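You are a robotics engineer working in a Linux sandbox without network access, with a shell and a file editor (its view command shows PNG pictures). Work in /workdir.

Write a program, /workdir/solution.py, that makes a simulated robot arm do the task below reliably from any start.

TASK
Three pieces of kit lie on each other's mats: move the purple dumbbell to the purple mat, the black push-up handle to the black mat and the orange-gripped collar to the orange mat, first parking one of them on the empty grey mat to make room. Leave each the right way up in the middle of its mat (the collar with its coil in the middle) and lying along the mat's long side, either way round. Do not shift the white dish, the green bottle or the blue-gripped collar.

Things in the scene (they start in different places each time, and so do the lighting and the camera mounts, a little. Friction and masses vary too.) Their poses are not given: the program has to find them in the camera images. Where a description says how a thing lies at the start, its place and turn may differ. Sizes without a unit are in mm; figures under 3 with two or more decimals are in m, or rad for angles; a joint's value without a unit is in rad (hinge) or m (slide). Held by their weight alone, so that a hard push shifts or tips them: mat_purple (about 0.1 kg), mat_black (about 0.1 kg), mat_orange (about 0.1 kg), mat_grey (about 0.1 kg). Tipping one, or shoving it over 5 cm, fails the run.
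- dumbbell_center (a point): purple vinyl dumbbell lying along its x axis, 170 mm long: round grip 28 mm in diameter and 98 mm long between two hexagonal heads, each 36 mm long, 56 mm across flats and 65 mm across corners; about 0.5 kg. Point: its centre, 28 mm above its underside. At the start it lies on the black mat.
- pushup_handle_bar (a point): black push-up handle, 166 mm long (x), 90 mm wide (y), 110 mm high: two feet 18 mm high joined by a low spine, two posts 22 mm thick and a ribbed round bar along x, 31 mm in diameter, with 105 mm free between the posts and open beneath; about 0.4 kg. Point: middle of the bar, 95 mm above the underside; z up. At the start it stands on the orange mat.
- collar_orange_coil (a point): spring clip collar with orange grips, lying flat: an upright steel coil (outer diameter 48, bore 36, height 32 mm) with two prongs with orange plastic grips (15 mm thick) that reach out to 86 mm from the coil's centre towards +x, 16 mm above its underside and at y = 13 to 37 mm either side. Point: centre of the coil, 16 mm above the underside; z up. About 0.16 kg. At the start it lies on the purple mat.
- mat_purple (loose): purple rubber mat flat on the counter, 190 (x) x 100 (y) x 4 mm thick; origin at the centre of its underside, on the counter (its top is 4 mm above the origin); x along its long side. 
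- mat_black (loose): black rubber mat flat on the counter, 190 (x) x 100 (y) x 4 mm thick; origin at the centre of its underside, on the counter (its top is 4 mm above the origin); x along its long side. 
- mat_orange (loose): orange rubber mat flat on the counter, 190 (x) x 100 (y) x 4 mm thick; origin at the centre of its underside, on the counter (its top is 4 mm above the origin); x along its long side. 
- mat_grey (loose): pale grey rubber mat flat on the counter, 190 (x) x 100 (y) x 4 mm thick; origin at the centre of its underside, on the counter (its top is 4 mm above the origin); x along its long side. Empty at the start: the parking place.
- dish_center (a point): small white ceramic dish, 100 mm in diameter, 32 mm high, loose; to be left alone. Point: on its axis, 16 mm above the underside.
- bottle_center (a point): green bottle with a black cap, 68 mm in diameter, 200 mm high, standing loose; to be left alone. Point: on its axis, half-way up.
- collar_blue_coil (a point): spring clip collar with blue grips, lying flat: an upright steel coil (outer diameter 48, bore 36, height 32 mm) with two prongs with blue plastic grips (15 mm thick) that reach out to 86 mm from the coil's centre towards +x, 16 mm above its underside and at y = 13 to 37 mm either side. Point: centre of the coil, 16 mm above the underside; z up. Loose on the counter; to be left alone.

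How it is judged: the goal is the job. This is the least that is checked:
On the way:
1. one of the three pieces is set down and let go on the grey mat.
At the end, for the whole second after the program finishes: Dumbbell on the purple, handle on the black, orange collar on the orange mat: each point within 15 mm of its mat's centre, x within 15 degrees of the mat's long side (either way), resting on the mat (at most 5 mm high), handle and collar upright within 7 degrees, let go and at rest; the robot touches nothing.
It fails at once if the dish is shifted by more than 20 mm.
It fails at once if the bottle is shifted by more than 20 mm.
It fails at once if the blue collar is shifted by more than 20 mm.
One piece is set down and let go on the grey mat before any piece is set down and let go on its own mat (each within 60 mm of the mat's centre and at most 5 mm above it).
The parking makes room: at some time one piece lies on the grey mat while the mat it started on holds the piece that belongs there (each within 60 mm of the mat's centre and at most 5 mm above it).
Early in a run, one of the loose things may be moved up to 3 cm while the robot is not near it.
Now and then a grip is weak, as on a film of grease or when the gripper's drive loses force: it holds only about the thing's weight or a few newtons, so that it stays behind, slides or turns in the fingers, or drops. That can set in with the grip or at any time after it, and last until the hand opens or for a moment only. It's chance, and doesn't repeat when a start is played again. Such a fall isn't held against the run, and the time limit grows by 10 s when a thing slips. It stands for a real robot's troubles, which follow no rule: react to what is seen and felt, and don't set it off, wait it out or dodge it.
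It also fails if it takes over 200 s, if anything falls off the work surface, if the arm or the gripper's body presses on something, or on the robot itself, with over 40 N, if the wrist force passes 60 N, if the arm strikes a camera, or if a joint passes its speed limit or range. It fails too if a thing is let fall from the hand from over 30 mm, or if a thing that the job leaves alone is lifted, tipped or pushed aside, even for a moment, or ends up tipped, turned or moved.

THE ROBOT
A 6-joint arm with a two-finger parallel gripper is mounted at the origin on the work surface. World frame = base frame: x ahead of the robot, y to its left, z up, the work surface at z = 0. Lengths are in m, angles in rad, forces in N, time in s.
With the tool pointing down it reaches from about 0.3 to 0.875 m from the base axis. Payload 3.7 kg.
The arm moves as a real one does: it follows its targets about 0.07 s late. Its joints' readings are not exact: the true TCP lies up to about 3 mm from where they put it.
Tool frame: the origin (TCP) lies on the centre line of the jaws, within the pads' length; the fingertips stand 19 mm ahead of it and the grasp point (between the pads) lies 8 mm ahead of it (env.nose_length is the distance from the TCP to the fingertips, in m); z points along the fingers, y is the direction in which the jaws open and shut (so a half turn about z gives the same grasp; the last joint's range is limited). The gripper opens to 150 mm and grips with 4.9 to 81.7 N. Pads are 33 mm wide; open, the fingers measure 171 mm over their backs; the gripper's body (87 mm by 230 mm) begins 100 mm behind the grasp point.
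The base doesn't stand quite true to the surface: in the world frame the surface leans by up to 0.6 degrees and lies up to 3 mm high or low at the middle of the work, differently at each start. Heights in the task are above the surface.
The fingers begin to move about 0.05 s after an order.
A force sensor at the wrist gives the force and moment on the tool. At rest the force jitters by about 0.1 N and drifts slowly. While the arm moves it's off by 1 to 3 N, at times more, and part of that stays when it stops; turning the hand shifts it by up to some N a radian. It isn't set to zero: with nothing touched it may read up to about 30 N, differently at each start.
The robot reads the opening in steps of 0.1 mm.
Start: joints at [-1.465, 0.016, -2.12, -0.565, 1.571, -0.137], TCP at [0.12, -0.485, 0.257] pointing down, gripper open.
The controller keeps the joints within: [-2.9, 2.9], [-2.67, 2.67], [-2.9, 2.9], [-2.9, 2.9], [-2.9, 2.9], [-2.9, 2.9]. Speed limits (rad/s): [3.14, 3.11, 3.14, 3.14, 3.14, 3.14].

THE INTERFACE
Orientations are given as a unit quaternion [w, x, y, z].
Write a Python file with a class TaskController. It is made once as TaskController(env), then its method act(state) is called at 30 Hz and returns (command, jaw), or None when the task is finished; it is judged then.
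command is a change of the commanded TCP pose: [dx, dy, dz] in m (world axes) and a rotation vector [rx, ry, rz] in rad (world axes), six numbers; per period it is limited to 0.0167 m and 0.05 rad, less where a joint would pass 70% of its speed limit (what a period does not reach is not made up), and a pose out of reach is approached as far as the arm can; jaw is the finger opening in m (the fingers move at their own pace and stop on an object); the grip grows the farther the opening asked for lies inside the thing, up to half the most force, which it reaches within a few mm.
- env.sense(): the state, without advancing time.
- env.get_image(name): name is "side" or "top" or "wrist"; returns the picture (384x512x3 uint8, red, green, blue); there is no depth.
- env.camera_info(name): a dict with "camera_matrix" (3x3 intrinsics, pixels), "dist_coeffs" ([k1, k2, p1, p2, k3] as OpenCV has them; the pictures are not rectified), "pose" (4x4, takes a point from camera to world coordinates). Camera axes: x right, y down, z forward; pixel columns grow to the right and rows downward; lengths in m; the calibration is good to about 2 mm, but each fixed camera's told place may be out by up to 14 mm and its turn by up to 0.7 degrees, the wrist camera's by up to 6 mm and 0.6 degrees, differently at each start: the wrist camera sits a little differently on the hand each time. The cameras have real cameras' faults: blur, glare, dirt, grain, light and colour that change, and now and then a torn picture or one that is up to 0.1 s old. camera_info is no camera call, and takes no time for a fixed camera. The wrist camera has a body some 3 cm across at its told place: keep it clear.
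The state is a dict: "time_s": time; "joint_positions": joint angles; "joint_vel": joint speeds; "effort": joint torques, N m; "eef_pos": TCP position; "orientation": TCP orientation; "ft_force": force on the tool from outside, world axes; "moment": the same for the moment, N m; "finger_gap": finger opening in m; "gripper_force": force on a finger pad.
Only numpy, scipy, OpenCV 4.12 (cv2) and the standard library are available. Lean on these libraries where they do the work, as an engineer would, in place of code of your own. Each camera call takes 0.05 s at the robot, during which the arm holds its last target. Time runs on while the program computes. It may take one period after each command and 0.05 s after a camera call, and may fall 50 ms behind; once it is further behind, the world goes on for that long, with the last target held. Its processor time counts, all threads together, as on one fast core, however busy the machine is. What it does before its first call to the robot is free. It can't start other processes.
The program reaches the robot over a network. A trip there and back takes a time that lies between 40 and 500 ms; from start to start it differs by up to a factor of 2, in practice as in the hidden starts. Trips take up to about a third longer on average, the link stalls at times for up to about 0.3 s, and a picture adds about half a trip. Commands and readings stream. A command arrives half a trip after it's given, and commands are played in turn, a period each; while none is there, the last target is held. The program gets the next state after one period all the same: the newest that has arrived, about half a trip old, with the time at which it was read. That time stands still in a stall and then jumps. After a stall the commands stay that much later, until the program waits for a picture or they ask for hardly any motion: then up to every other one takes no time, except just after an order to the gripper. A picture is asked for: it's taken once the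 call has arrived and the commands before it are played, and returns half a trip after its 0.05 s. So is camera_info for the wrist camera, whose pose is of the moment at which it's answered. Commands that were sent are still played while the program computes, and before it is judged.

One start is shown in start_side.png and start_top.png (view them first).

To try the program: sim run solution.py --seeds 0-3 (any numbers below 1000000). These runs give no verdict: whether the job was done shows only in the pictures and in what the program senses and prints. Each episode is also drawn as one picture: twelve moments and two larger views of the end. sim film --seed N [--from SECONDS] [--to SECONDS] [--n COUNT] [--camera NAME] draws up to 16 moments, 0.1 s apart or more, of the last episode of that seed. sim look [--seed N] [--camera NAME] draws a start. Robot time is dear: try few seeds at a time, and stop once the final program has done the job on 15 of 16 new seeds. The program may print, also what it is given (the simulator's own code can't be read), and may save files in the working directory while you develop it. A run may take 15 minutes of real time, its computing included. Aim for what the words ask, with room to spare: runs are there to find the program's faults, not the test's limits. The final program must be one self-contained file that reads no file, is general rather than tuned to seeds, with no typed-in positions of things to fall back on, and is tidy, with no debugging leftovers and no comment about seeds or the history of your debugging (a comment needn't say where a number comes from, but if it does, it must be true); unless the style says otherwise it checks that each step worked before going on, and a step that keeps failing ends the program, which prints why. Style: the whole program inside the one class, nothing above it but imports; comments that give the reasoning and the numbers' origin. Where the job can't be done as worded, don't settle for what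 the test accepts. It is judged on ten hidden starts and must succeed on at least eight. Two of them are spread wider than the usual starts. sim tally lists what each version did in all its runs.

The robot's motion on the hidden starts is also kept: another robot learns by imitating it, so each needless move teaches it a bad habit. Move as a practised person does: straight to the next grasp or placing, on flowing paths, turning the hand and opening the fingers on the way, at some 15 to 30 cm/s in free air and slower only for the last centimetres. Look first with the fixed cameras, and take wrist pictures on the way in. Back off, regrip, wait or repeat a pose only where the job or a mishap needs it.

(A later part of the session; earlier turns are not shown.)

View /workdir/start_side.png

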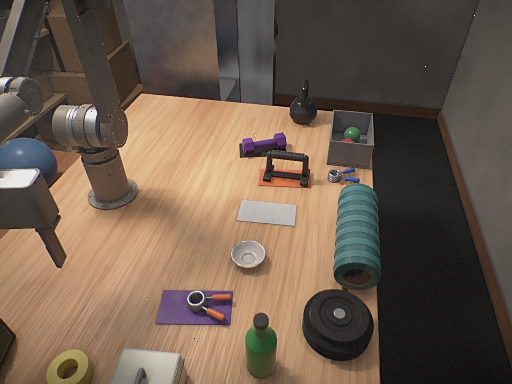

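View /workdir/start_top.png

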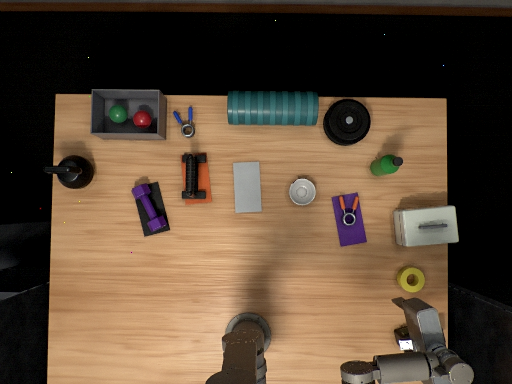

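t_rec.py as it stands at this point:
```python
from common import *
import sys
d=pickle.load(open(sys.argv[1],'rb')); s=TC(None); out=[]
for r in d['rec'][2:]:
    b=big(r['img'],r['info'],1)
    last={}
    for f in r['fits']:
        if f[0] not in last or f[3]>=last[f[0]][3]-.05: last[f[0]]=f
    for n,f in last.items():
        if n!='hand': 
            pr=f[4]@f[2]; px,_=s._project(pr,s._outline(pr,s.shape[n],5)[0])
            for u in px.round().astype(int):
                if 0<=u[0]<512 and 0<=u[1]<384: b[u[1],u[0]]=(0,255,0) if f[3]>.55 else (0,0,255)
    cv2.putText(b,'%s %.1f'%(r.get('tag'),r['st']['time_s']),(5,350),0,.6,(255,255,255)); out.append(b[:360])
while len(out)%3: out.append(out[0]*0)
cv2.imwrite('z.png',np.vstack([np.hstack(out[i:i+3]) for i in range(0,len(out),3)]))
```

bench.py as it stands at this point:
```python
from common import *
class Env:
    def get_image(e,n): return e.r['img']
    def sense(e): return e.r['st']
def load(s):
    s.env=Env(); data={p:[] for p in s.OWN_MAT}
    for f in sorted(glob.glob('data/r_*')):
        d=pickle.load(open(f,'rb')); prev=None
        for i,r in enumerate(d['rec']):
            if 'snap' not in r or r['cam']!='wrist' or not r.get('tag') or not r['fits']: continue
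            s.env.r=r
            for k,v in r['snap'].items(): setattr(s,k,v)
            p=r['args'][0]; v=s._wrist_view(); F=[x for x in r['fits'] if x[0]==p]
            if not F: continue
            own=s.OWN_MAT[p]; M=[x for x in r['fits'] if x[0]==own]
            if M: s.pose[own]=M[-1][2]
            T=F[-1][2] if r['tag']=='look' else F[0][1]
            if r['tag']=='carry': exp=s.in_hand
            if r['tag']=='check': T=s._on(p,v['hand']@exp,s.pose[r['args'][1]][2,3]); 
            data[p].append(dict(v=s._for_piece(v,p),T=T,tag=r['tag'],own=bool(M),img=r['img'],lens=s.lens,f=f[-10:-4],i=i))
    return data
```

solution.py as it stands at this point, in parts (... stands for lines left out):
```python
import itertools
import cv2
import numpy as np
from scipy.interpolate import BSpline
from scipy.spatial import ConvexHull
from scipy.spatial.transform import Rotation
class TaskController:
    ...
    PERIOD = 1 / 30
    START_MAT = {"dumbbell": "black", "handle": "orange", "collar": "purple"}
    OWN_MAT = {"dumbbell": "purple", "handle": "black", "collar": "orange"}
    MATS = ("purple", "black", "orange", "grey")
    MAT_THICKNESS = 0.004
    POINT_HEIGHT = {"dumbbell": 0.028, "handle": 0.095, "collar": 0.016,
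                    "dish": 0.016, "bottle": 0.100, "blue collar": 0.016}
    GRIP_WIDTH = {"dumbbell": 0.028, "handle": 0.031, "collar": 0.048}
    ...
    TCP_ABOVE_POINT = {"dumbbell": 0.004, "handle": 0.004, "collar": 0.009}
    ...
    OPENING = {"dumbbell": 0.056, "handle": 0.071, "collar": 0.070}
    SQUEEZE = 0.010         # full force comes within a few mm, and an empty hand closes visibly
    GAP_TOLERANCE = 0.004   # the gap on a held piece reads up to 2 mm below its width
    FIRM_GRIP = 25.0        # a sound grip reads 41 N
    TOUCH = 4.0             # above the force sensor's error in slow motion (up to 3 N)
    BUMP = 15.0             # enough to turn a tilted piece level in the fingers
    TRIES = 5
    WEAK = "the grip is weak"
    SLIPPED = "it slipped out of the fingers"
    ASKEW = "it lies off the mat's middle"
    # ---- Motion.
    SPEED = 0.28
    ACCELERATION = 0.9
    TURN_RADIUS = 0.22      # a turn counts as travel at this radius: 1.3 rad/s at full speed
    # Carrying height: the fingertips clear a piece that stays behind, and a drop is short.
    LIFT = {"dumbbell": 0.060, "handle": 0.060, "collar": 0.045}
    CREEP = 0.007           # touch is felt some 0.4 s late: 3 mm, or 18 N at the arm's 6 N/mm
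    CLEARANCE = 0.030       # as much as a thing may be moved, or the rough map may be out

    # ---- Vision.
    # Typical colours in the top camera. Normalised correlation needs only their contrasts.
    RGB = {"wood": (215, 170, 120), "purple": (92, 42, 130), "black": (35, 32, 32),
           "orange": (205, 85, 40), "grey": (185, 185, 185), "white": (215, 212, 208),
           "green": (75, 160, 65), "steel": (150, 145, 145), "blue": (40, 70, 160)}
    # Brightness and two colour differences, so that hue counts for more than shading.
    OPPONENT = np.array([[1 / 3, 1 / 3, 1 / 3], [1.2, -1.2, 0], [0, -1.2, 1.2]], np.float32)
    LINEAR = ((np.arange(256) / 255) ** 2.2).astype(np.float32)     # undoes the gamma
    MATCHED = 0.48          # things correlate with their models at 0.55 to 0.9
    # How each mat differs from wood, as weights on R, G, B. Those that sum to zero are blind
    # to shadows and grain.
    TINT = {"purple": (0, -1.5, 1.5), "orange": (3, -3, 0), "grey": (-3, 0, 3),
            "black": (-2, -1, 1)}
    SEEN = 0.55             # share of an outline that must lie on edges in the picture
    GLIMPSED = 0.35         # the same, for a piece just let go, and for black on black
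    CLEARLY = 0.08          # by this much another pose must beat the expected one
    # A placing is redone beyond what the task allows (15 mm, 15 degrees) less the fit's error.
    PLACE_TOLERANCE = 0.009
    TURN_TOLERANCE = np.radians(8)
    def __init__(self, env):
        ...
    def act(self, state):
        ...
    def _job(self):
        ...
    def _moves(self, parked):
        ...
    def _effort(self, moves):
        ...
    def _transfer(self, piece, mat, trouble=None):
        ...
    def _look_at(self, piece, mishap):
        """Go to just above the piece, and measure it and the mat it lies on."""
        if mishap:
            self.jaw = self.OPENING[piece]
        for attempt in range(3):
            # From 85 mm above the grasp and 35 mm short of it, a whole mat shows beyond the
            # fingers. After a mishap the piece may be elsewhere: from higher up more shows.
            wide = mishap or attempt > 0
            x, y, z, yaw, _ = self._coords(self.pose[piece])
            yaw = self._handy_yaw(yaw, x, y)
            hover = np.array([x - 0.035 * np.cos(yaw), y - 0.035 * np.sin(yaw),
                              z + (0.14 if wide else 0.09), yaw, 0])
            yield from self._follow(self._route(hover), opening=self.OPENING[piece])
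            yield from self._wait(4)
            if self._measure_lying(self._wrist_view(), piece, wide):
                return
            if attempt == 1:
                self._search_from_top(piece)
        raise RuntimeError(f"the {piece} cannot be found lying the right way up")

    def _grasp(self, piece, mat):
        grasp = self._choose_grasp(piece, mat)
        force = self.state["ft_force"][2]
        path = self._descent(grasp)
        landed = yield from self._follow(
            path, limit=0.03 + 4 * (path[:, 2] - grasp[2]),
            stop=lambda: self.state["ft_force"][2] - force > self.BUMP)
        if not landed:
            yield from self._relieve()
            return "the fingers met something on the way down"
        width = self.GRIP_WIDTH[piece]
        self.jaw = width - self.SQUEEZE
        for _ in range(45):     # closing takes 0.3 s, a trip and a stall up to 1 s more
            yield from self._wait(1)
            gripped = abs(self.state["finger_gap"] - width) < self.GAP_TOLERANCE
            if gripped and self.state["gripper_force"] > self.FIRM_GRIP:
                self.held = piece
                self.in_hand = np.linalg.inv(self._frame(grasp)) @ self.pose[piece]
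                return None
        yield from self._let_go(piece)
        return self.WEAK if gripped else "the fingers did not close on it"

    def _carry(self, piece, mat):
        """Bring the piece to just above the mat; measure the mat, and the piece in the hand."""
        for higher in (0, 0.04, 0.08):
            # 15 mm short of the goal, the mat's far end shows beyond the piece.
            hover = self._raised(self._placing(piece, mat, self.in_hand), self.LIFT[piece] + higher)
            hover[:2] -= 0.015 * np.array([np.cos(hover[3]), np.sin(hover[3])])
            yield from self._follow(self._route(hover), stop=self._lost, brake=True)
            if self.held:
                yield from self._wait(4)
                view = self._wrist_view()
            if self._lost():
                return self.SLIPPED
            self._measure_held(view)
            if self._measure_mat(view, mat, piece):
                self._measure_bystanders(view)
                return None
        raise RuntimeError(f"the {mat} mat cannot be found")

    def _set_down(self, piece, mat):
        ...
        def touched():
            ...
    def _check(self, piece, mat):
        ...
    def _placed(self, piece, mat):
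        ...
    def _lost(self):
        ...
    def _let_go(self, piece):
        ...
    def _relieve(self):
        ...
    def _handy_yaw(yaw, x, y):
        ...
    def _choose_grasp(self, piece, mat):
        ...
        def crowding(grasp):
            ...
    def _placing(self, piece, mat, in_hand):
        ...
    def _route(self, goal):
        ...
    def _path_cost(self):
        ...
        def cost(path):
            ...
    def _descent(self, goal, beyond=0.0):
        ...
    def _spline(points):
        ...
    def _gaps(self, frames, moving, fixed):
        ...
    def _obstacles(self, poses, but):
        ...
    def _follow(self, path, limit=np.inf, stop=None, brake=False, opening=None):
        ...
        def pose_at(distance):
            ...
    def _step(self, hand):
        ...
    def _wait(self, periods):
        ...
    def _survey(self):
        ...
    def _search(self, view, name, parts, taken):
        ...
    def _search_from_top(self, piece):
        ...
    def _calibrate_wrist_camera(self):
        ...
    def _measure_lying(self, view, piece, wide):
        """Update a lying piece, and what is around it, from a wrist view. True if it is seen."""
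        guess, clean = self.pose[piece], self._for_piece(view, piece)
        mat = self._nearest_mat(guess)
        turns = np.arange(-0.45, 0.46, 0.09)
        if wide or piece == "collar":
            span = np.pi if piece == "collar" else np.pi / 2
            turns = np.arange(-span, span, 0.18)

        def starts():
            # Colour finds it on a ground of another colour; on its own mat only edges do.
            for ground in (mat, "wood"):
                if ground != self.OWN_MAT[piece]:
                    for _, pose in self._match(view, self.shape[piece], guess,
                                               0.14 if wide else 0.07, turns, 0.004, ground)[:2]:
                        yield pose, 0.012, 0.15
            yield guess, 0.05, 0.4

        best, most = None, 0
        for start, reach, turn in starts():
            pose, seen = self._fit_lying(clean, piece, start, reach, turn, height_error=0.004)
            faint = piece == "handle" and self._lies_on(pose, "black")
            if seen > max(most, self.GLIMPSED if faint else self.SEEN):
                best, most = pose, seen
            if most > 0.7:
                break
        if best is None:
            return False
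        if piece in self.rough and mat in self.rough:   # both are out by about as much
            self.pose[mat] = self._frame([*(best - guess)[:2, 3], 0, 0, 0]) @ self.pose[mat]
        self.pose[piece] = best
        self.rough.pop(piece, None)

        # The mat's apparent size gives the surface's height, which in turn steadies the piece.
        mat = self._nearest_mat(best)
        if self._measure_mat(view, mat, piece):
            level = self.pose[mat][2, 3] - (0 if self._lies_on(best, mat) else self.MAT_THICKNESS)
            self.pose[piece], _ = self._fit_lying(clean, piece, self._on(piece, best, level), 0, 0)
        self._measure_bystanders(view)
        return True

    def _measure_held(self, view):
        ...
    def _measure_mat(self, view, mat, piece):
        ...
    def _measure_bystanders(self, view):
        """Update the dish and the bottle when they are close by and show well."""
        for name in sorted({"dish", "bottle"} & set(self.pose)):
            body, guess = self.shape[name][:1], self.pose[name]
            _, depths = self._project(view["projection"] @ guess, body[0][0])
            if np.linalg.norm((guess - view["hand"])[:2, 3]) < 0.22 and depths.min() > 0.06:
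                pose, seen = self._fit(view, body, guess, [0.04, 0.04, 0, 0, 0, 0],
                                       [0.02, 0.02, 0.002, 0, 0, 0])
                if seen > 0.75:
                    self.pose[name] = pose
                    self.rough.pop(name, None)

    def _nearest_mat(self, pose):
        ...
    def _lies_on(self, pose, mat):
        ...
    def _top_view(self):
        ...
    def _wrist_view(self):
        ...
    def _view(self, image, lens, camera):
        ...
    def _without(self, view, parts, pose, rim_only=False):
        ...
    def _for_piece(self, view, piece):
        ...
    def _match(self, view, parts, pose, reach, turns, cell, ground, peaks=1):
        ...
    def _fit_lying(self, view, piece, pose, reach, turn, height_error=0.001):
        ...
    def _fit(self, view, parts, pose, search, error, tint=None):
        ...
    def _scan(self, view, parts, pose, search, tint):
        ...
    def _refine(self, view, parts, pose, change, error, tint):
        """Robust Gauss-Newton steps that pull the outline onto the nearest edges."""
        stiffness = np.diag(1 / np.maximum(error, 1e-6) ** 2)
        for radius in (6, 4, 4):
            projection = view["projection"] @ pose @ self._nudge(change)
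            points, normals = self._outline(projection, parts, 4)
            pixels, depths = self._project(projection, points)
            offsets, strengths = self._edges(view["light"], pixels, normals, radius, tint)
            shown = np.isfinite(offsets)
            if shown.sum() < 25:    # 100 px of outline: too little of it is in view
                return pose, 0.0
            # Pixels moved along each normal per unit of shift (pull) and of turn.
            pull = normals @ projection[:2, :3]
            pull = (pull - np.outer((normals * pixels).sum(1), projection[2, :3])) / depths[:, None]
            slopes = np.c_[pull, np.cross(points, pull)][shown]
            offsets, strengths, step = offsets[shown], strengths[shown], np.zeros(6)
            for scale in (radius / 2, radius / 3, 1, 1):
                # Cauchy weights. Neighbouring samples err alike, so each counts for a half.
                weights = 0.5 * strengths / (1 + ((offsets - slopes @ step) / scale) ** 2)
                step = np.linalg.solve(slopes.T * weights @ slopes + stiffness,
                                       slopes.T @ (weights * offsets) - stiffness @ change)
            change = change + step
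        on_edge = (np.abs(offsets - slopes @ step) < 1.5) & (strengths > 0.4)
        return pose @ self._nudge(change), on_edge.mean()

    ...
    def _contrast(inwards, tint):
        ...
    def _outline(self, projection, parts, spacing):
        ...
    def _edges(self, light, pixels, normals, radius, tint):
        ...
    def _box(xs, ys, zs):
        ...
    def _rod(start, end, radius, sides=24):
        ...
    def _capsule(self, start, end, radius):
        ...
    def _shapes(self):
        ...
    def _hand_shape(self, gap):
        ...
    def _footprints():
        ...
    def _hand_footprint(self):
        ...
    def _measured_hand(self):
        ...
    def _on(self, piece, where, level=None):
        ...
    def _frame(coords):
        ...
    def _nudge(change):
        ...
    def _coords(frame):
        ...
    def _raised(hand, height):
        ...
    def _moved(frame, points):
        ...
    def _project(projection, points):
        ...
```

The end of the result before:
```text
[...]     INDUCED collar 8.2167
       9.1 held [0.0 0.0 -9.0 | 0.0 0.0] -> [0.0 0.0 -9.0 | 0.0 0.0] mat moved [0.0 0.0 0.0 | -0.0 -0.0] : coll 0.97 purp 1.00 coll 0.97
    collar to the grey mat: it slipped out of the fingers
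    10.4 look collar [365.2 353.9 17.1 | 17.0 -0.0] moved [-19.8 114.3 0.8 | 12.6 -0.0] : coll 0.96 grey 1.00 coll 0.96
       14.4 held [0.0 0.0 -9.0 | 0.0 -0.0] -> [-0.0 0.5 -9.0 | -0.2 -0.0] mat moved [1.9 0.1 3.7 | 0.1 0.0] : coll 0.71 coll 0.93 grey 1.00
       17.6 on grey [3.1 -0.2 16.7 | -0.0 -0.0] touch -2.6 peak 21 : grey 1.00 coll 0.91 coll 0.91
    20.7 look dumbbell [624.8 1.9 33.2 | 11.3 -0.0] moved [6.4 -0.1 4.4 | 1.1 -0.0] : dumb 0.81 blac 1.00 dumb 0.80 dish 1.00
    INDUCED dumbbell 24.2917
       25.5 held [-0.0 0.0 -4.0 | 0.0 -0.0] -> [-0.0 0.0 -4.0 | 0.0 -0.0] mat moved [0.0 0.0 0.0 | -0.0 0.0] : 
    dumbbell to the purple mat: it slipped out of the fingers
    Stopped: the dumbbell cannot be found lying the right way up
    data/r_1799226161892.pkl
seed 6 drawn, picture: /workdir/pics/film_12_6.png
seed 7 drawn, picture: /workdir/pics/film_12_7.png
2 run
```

```bash
cd /workdir; python3 t_rec.py data/r_1799226161892.pkl; mv z.png z2.png; python3 t_rec.py data/r_1799226187580.pkl; python3 -c "
import cv2;cv2.imwrite('z.png',cv2.imread('z.png')[:720])"
```

View /workdir/z2.png

View /workdir/z.png

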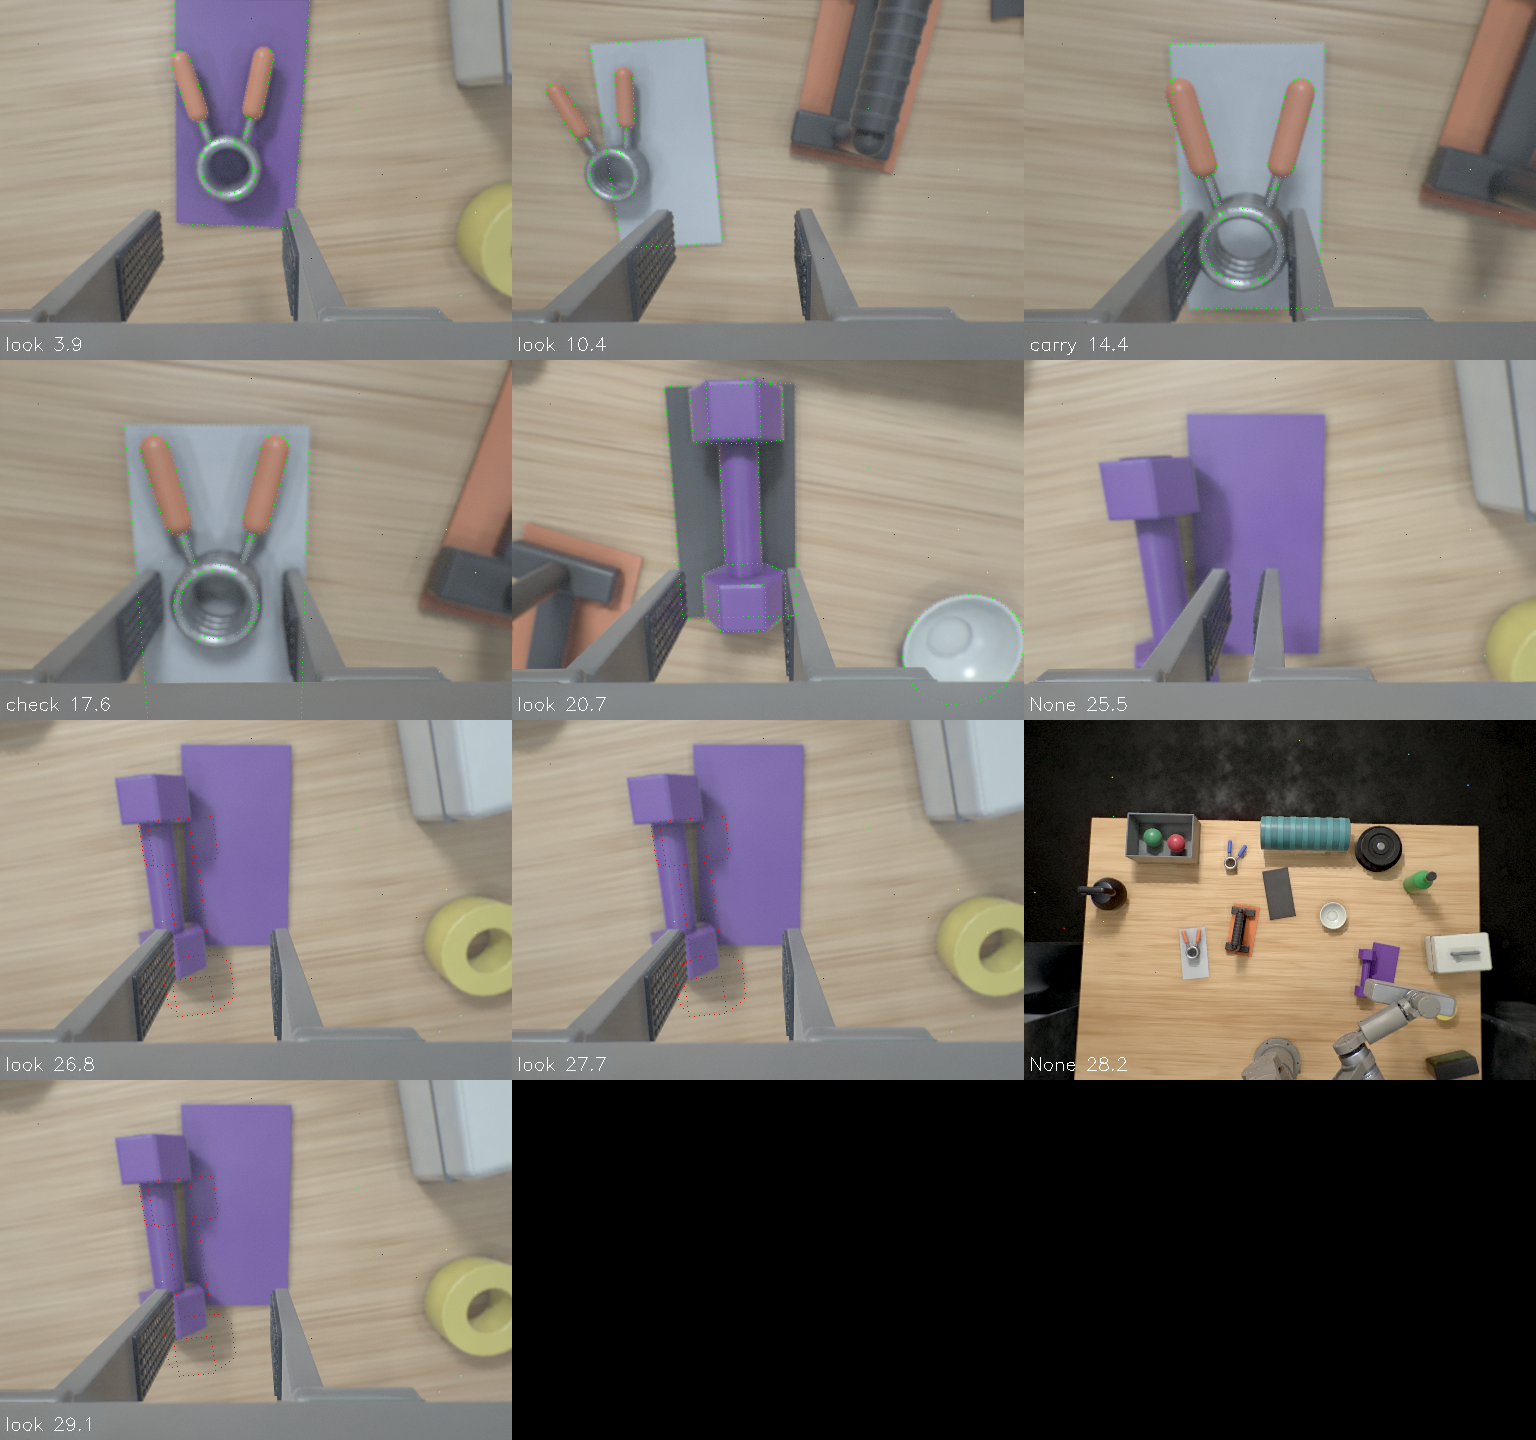

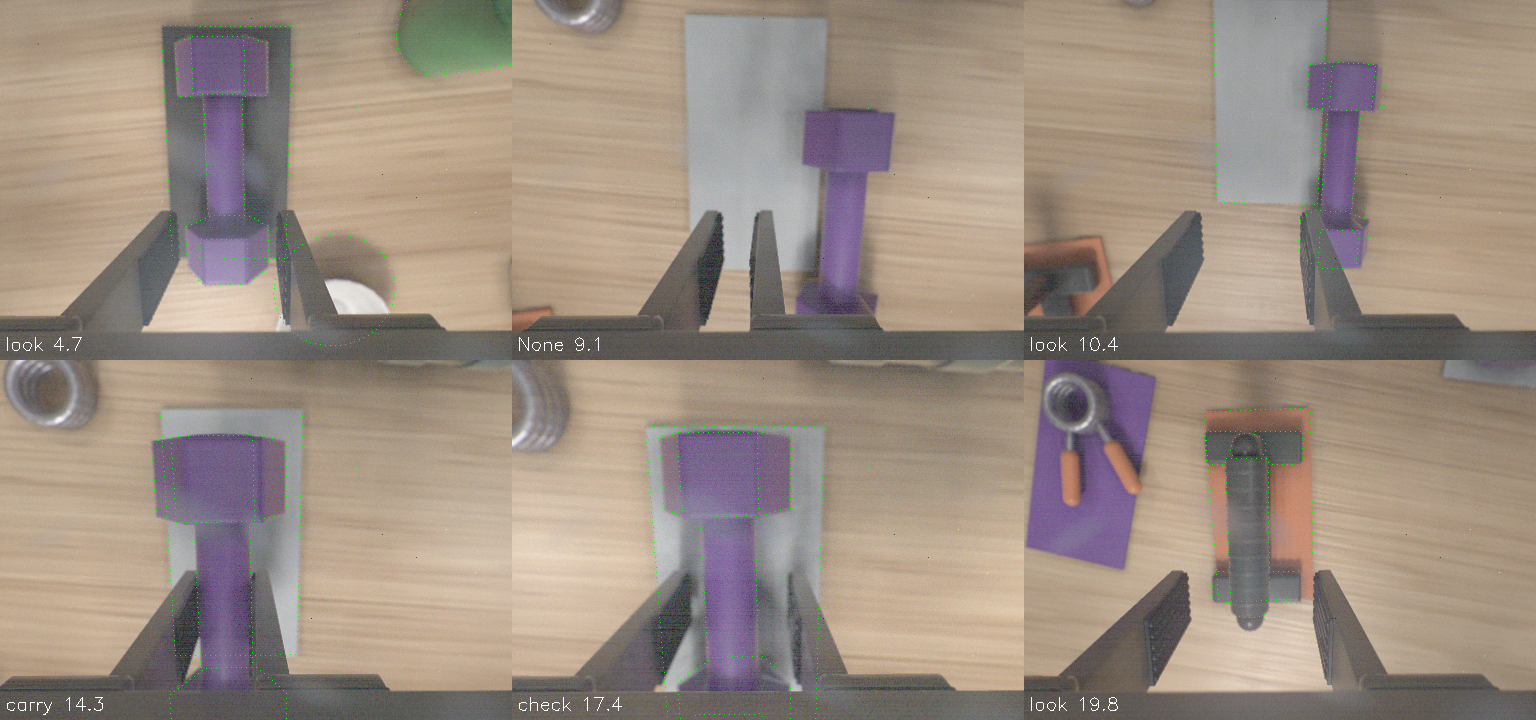

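```bash
cd /workdir; python3 - <<'E'
s=open('solution.py').read()
def rep(a,b,n=1):
    global s
    assert s.count(a)==n,(a,s.count(a)); s=s.replace(a,b)
def between(a,b,new):
    global s
    i=s.index(a); j=s.index(b,i); s=s[:i]+new+s[j:]
between("        if mishap:\n","    def _grasp(",'''        if mishap:
            self.jaw = self.OPENING[piece]
        # From 90 mm above the piece and 35 mm short of it, a whole mat shows beyond the fingers.
        # After a mishap the piece may be elsewhere: from higher up more shows.
        for attempt, height in enumerate((0.14, 0.2, 0.14) if mishap else (0.09, 0.14, 0.14)):
            if attempt == 2:
                self._search_from_top(piece)
            x, y, z, yaw, _ = self._coords(self.pose[piece])
            yaw = self._handy_yaw(yaw, x, y)
            hover = np.array([x - 0.035 * np.cos(yaw), y - 0.035 * np.sin(yaw), z + height, yaw, 0])
            yield from self._follow(self._route(hover), opening=self.OPENING[piece])
            yield from self._wait(self.SETTLE)
            if self._measure_lying(self._wrist_view(), piece, wide=height > 0.1):
                return
        raise RuntimeError(f"the {piece} cannot be found lying the right way up")

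''')
rep("yield from self._wait(4)","yield from self._wait(self.SETTLE)")
rep('''    CLEARANCE =''','''    SETTLE = 4              # periods: after its eased stop, the arm is still in a 0.1 s old picture
    CLEARANCE =''')
between("        def starts():","        best, most = None",'''        def starts():
            # Colour finds it on a ground of another colour; near its own mat only edges do.
            for ground in (mat, "wood"):
                if ground != self.OWN_MAT[piece]:
                    yield self._match(view, self.shape[piece], guess, 0.14 if wide else 0.07,
                                      turns, 0.004, ground)[0][1], 0.012, 0.15
            for x, y in itertools.product((0, -0.08, 0.08) if wide else (0,), repeat=2):
                yield guess @ self._frame([x, y, 0, 0, 0]), 0.045, 0.4

''')
rep('''    # How each mat differs from wood, as weights on R, G, B. Those that sum to zero are blind
    # to shadows and grain.''','''    # How a thing differs from wood, as weights on R, G, B. Those that sum to zero are blind to
    # shadows and grain.''')
rep('''            "black": (-2, -1, 1)}''','''            "black": (-2, -1, 1), "dish": (-3, 0, 3), "bottle": (-3, 3, 0)}''')
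rep("[0.02, 0.02, 0.002, 0, 0, 0])","[0.02, 0.02, 0.002, 0, 0, 0], self.TINT[name])")
rep('''            if shown.sum() < 25:    # 100 px of outline: too little of it is in view''','''            if shown.sum() < max(25, len(shown) / 4):   # too little of the outline is in view''')
open('solution.py','w').write(s)
E
cat > t_replay.py <<'E'
from bench import *
import copy
s=TC(Env()); rng=np.random.default_rng(0); f0=s._fit; F=[]
def fit(v,parts,*a,**k):
    r=f0(v,parts,*a,**k); F.append((next(n for n,p in s.shape.items() if p[0] is parts[0]),r)); return r
s._fit=fit
def c(T): x=s._coords(T); return np.r_[x[:3]*1e3,np.degrees(x[3:])]
for f in sorted(glob.glob('data/r_*')):
    d=pickle.load(open(f,'rb'))
    for i,r in enumerate(d['rec']):
        if 'snap' not in r or r['cam']!='wrist' or r.get('tag') not in('look','check') : continue
        s.env.r=r; p=r['args'][0]; wide=r['tag']=='look' and r['args'][1] is True; res=[]
        def reset():
            for k,v in copy.deepcopy(r['snap']).items(): setattr(s,k,v)
        if r['tag']=='check':
            reset(); F.clear(); t=s._check(p,r['args'][1])
            if t: print(f[-10:-4],i,'CHECK',t)
            continue
        for k in range(4):
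            reset(); F.clear()
            if k:
                a=rng.uniform(0,7); m=.07 if wide else .035; D_=s._frame([m*np.cos(a),m*np.sin(a),0,0,0]); s.pose[p]=D_@s.pose[p]
                mt=s.START_MAT[p]
                if mt in s.rough and k>1: s.pose[mt]=D_@s.pose[mt]
            t=time.time(); ok=s._measure_lying(s._wrist_view(),p,wide); t=time.time()-t
            res.append(c(s.pose[p]) if ok else np.full(5,np.nan))
            if k==0: o=' '.join('%s %.2f'%(n[:4],x[1]) for n,x in F[-4:]); t0=t
        res=np.array(res); dv=res-res[0]; dv[:,3]=(dv[:,3]+90)%180-90
        if wide or not np.abs(dv).max()<2 or 'dish' in o or 'bott' in o: print(f[-10:-4],i,p,wide,res[0],'dev',np.abs(dv).max(0),o,'%.2f'%t0)
E
python3 t_replay.py
```

```text
237723 5 collar False [ 595.65 -303.7    21.4  -152.14    0.  ] dev [0. 0. 0. 0. 0.] coll 0.92 purp 1.00 coll 0.92 bott 0.98 0.10
237723 8 dumbbell False [470.78 274.93  33.19 -11.28  -0.  ] dev [0.   0.   0.01 0.   0.  ] dumb 0.84 blac 1.00 dumb 0.87 dish 0.97 0.05
243453 5 dumbbell False [516.91  19.23  31.6    3.28  -0.  ] dev [0.01 0.   0.04 0.   0.  ] dumb 0.88 blac 0.96 dumb 0.88 dish 1.00 0.05
250121 9 handle True [432.4  -69.78  94.17 -23.1    0.  ] dev [0. 0. 0. 0. 0.] hand 0.87 oran 1.00 hand 0.87 0.06
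791209 2 handle False [ 467.34 -425.66   92.45  -22.97   -0.  ] dev [0.01 0.   0.01 0.   0.  ] hand 0.84 oran 1.00 hand 0.85 bott 0.00 0.05
791209 3 handle True [425.97 -59.73  92.26 -11.16  -0.  ] dev [0.01 0.02 0.04 0.02 0.  ] hand 0.23 blac 0.81 hand 0.66 dish 0.92 0.30
791209 7 collar True [nan nan nan nan nan] dev [nan nan nan nan nan] coll 0.30 coll 0.11 coll 0.00 coll 0.21 0.29
791209 8 collar True [nan nan nan nan nan] dev [nan nan nan nan nan] coll 0.21 coll 0.13 coll 0.00 coll 0.18 0.29
791209 10 collar True [nan nan nan nan nan] dev [nan nan nan nan nan] coll 0.22 coll 0.11 coll 0.00 coll 0.19 0.28
791209 12 collar True [nan nan nan nan nan] dev [nan nan nan nan nan] coll 0.25 coll 0.11 coll 0.00 coll 0.18 0.27
791209 13 collar True [nan nan nan nan nan] dev [nan nan nan nan nan] coll 0.13 coll 0.26 coll 0.23 coll 0.28 0.26
791209 14 collar True [nan nan nan nan nan] dev [nan nan nan nan nan] coll 0.12 coll 0.21 coll 0.19 coll 0.30 0.27
791209 15 collar True [nan nan nan nan nan] dev [nan nan nan nan nan] coll 0.14 coll 0.28 coll 0.21 coll 0.32 0.29
791209 16 collar True [nan nan nan nan nan] dev [nan nan nan nan nan] coll 0.11 coll 0.29 coll 0.15 coll 0.23 0.28
161892 3 collar True [365.16 353.86  17.11  16.99  -0.  ] dev [nan nan nan nan nan] coll 0.96 grey 1.00 coll 0.96 0.11
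161892 6 dumbbell False [624.75   1.88  33.19  11.35  -0.  ] dev [0.   0.01 0.01 0.02 0.  ] dumb 0.81 blac 1.00 dumb 0.80 dish 1.00 0.06
161892 8 dumbbell True [ 332.4  -313.46   24.24   -5.24    0.  ] dev [0.1  0.1  0.26 0.69 0.  ] dumb 0.24 dumb 0.41 purp 1.00 dumb 0.59 0.24
161892 9 dumbbell True [ 332.61 -313.8    24.8    -5.09    0.  ] dev [0.09 0.13 0.17 0.3  0.  ] dumb 0.24 dumb 0.34 purp 1.00 dumb 0.60 0.23
161892 11 dumbbell True [ 332.63 -313.71   24.66   -5.02    0.  ] dev [0.03 0.03 0.08 0.01 0.  ] dumb 0.23 dumb 0.39 purp 1.00 dumb 0.60 0.23
187580 2 dumbbell False [ 583.36 -303.93   33.07   -4.89   -0.  ] dev [0.01 0.   0.   0.   0.  ] blac 1.00 dumb 0.79 bott 0.00 dish 0.00 0.06
187580 4 dumbbell True [609.54  28.58  26.1    3.25   0.  ] dev [0.   0.   0.02 0.01 0.  ] dumb 0.64 dumb 0.32 grey 1.00 dumb 0.59 0.28
187580 8 handle True [ 507.82 -163.67   94.73   -0.53    0.  ] dev [0. 0. 0. 0. 0.] hand 0.81 blac 1.00 hand 0.80 dish 0.97 0.06
187580 12 collar True [ 425.79  367.59   16.4  -161.88    0.  ] dev [0.01 0.   0.02 0.02 0.  ] coll 0.08 coll 0.88 oran 0.98 coll 0.92 0.10
```

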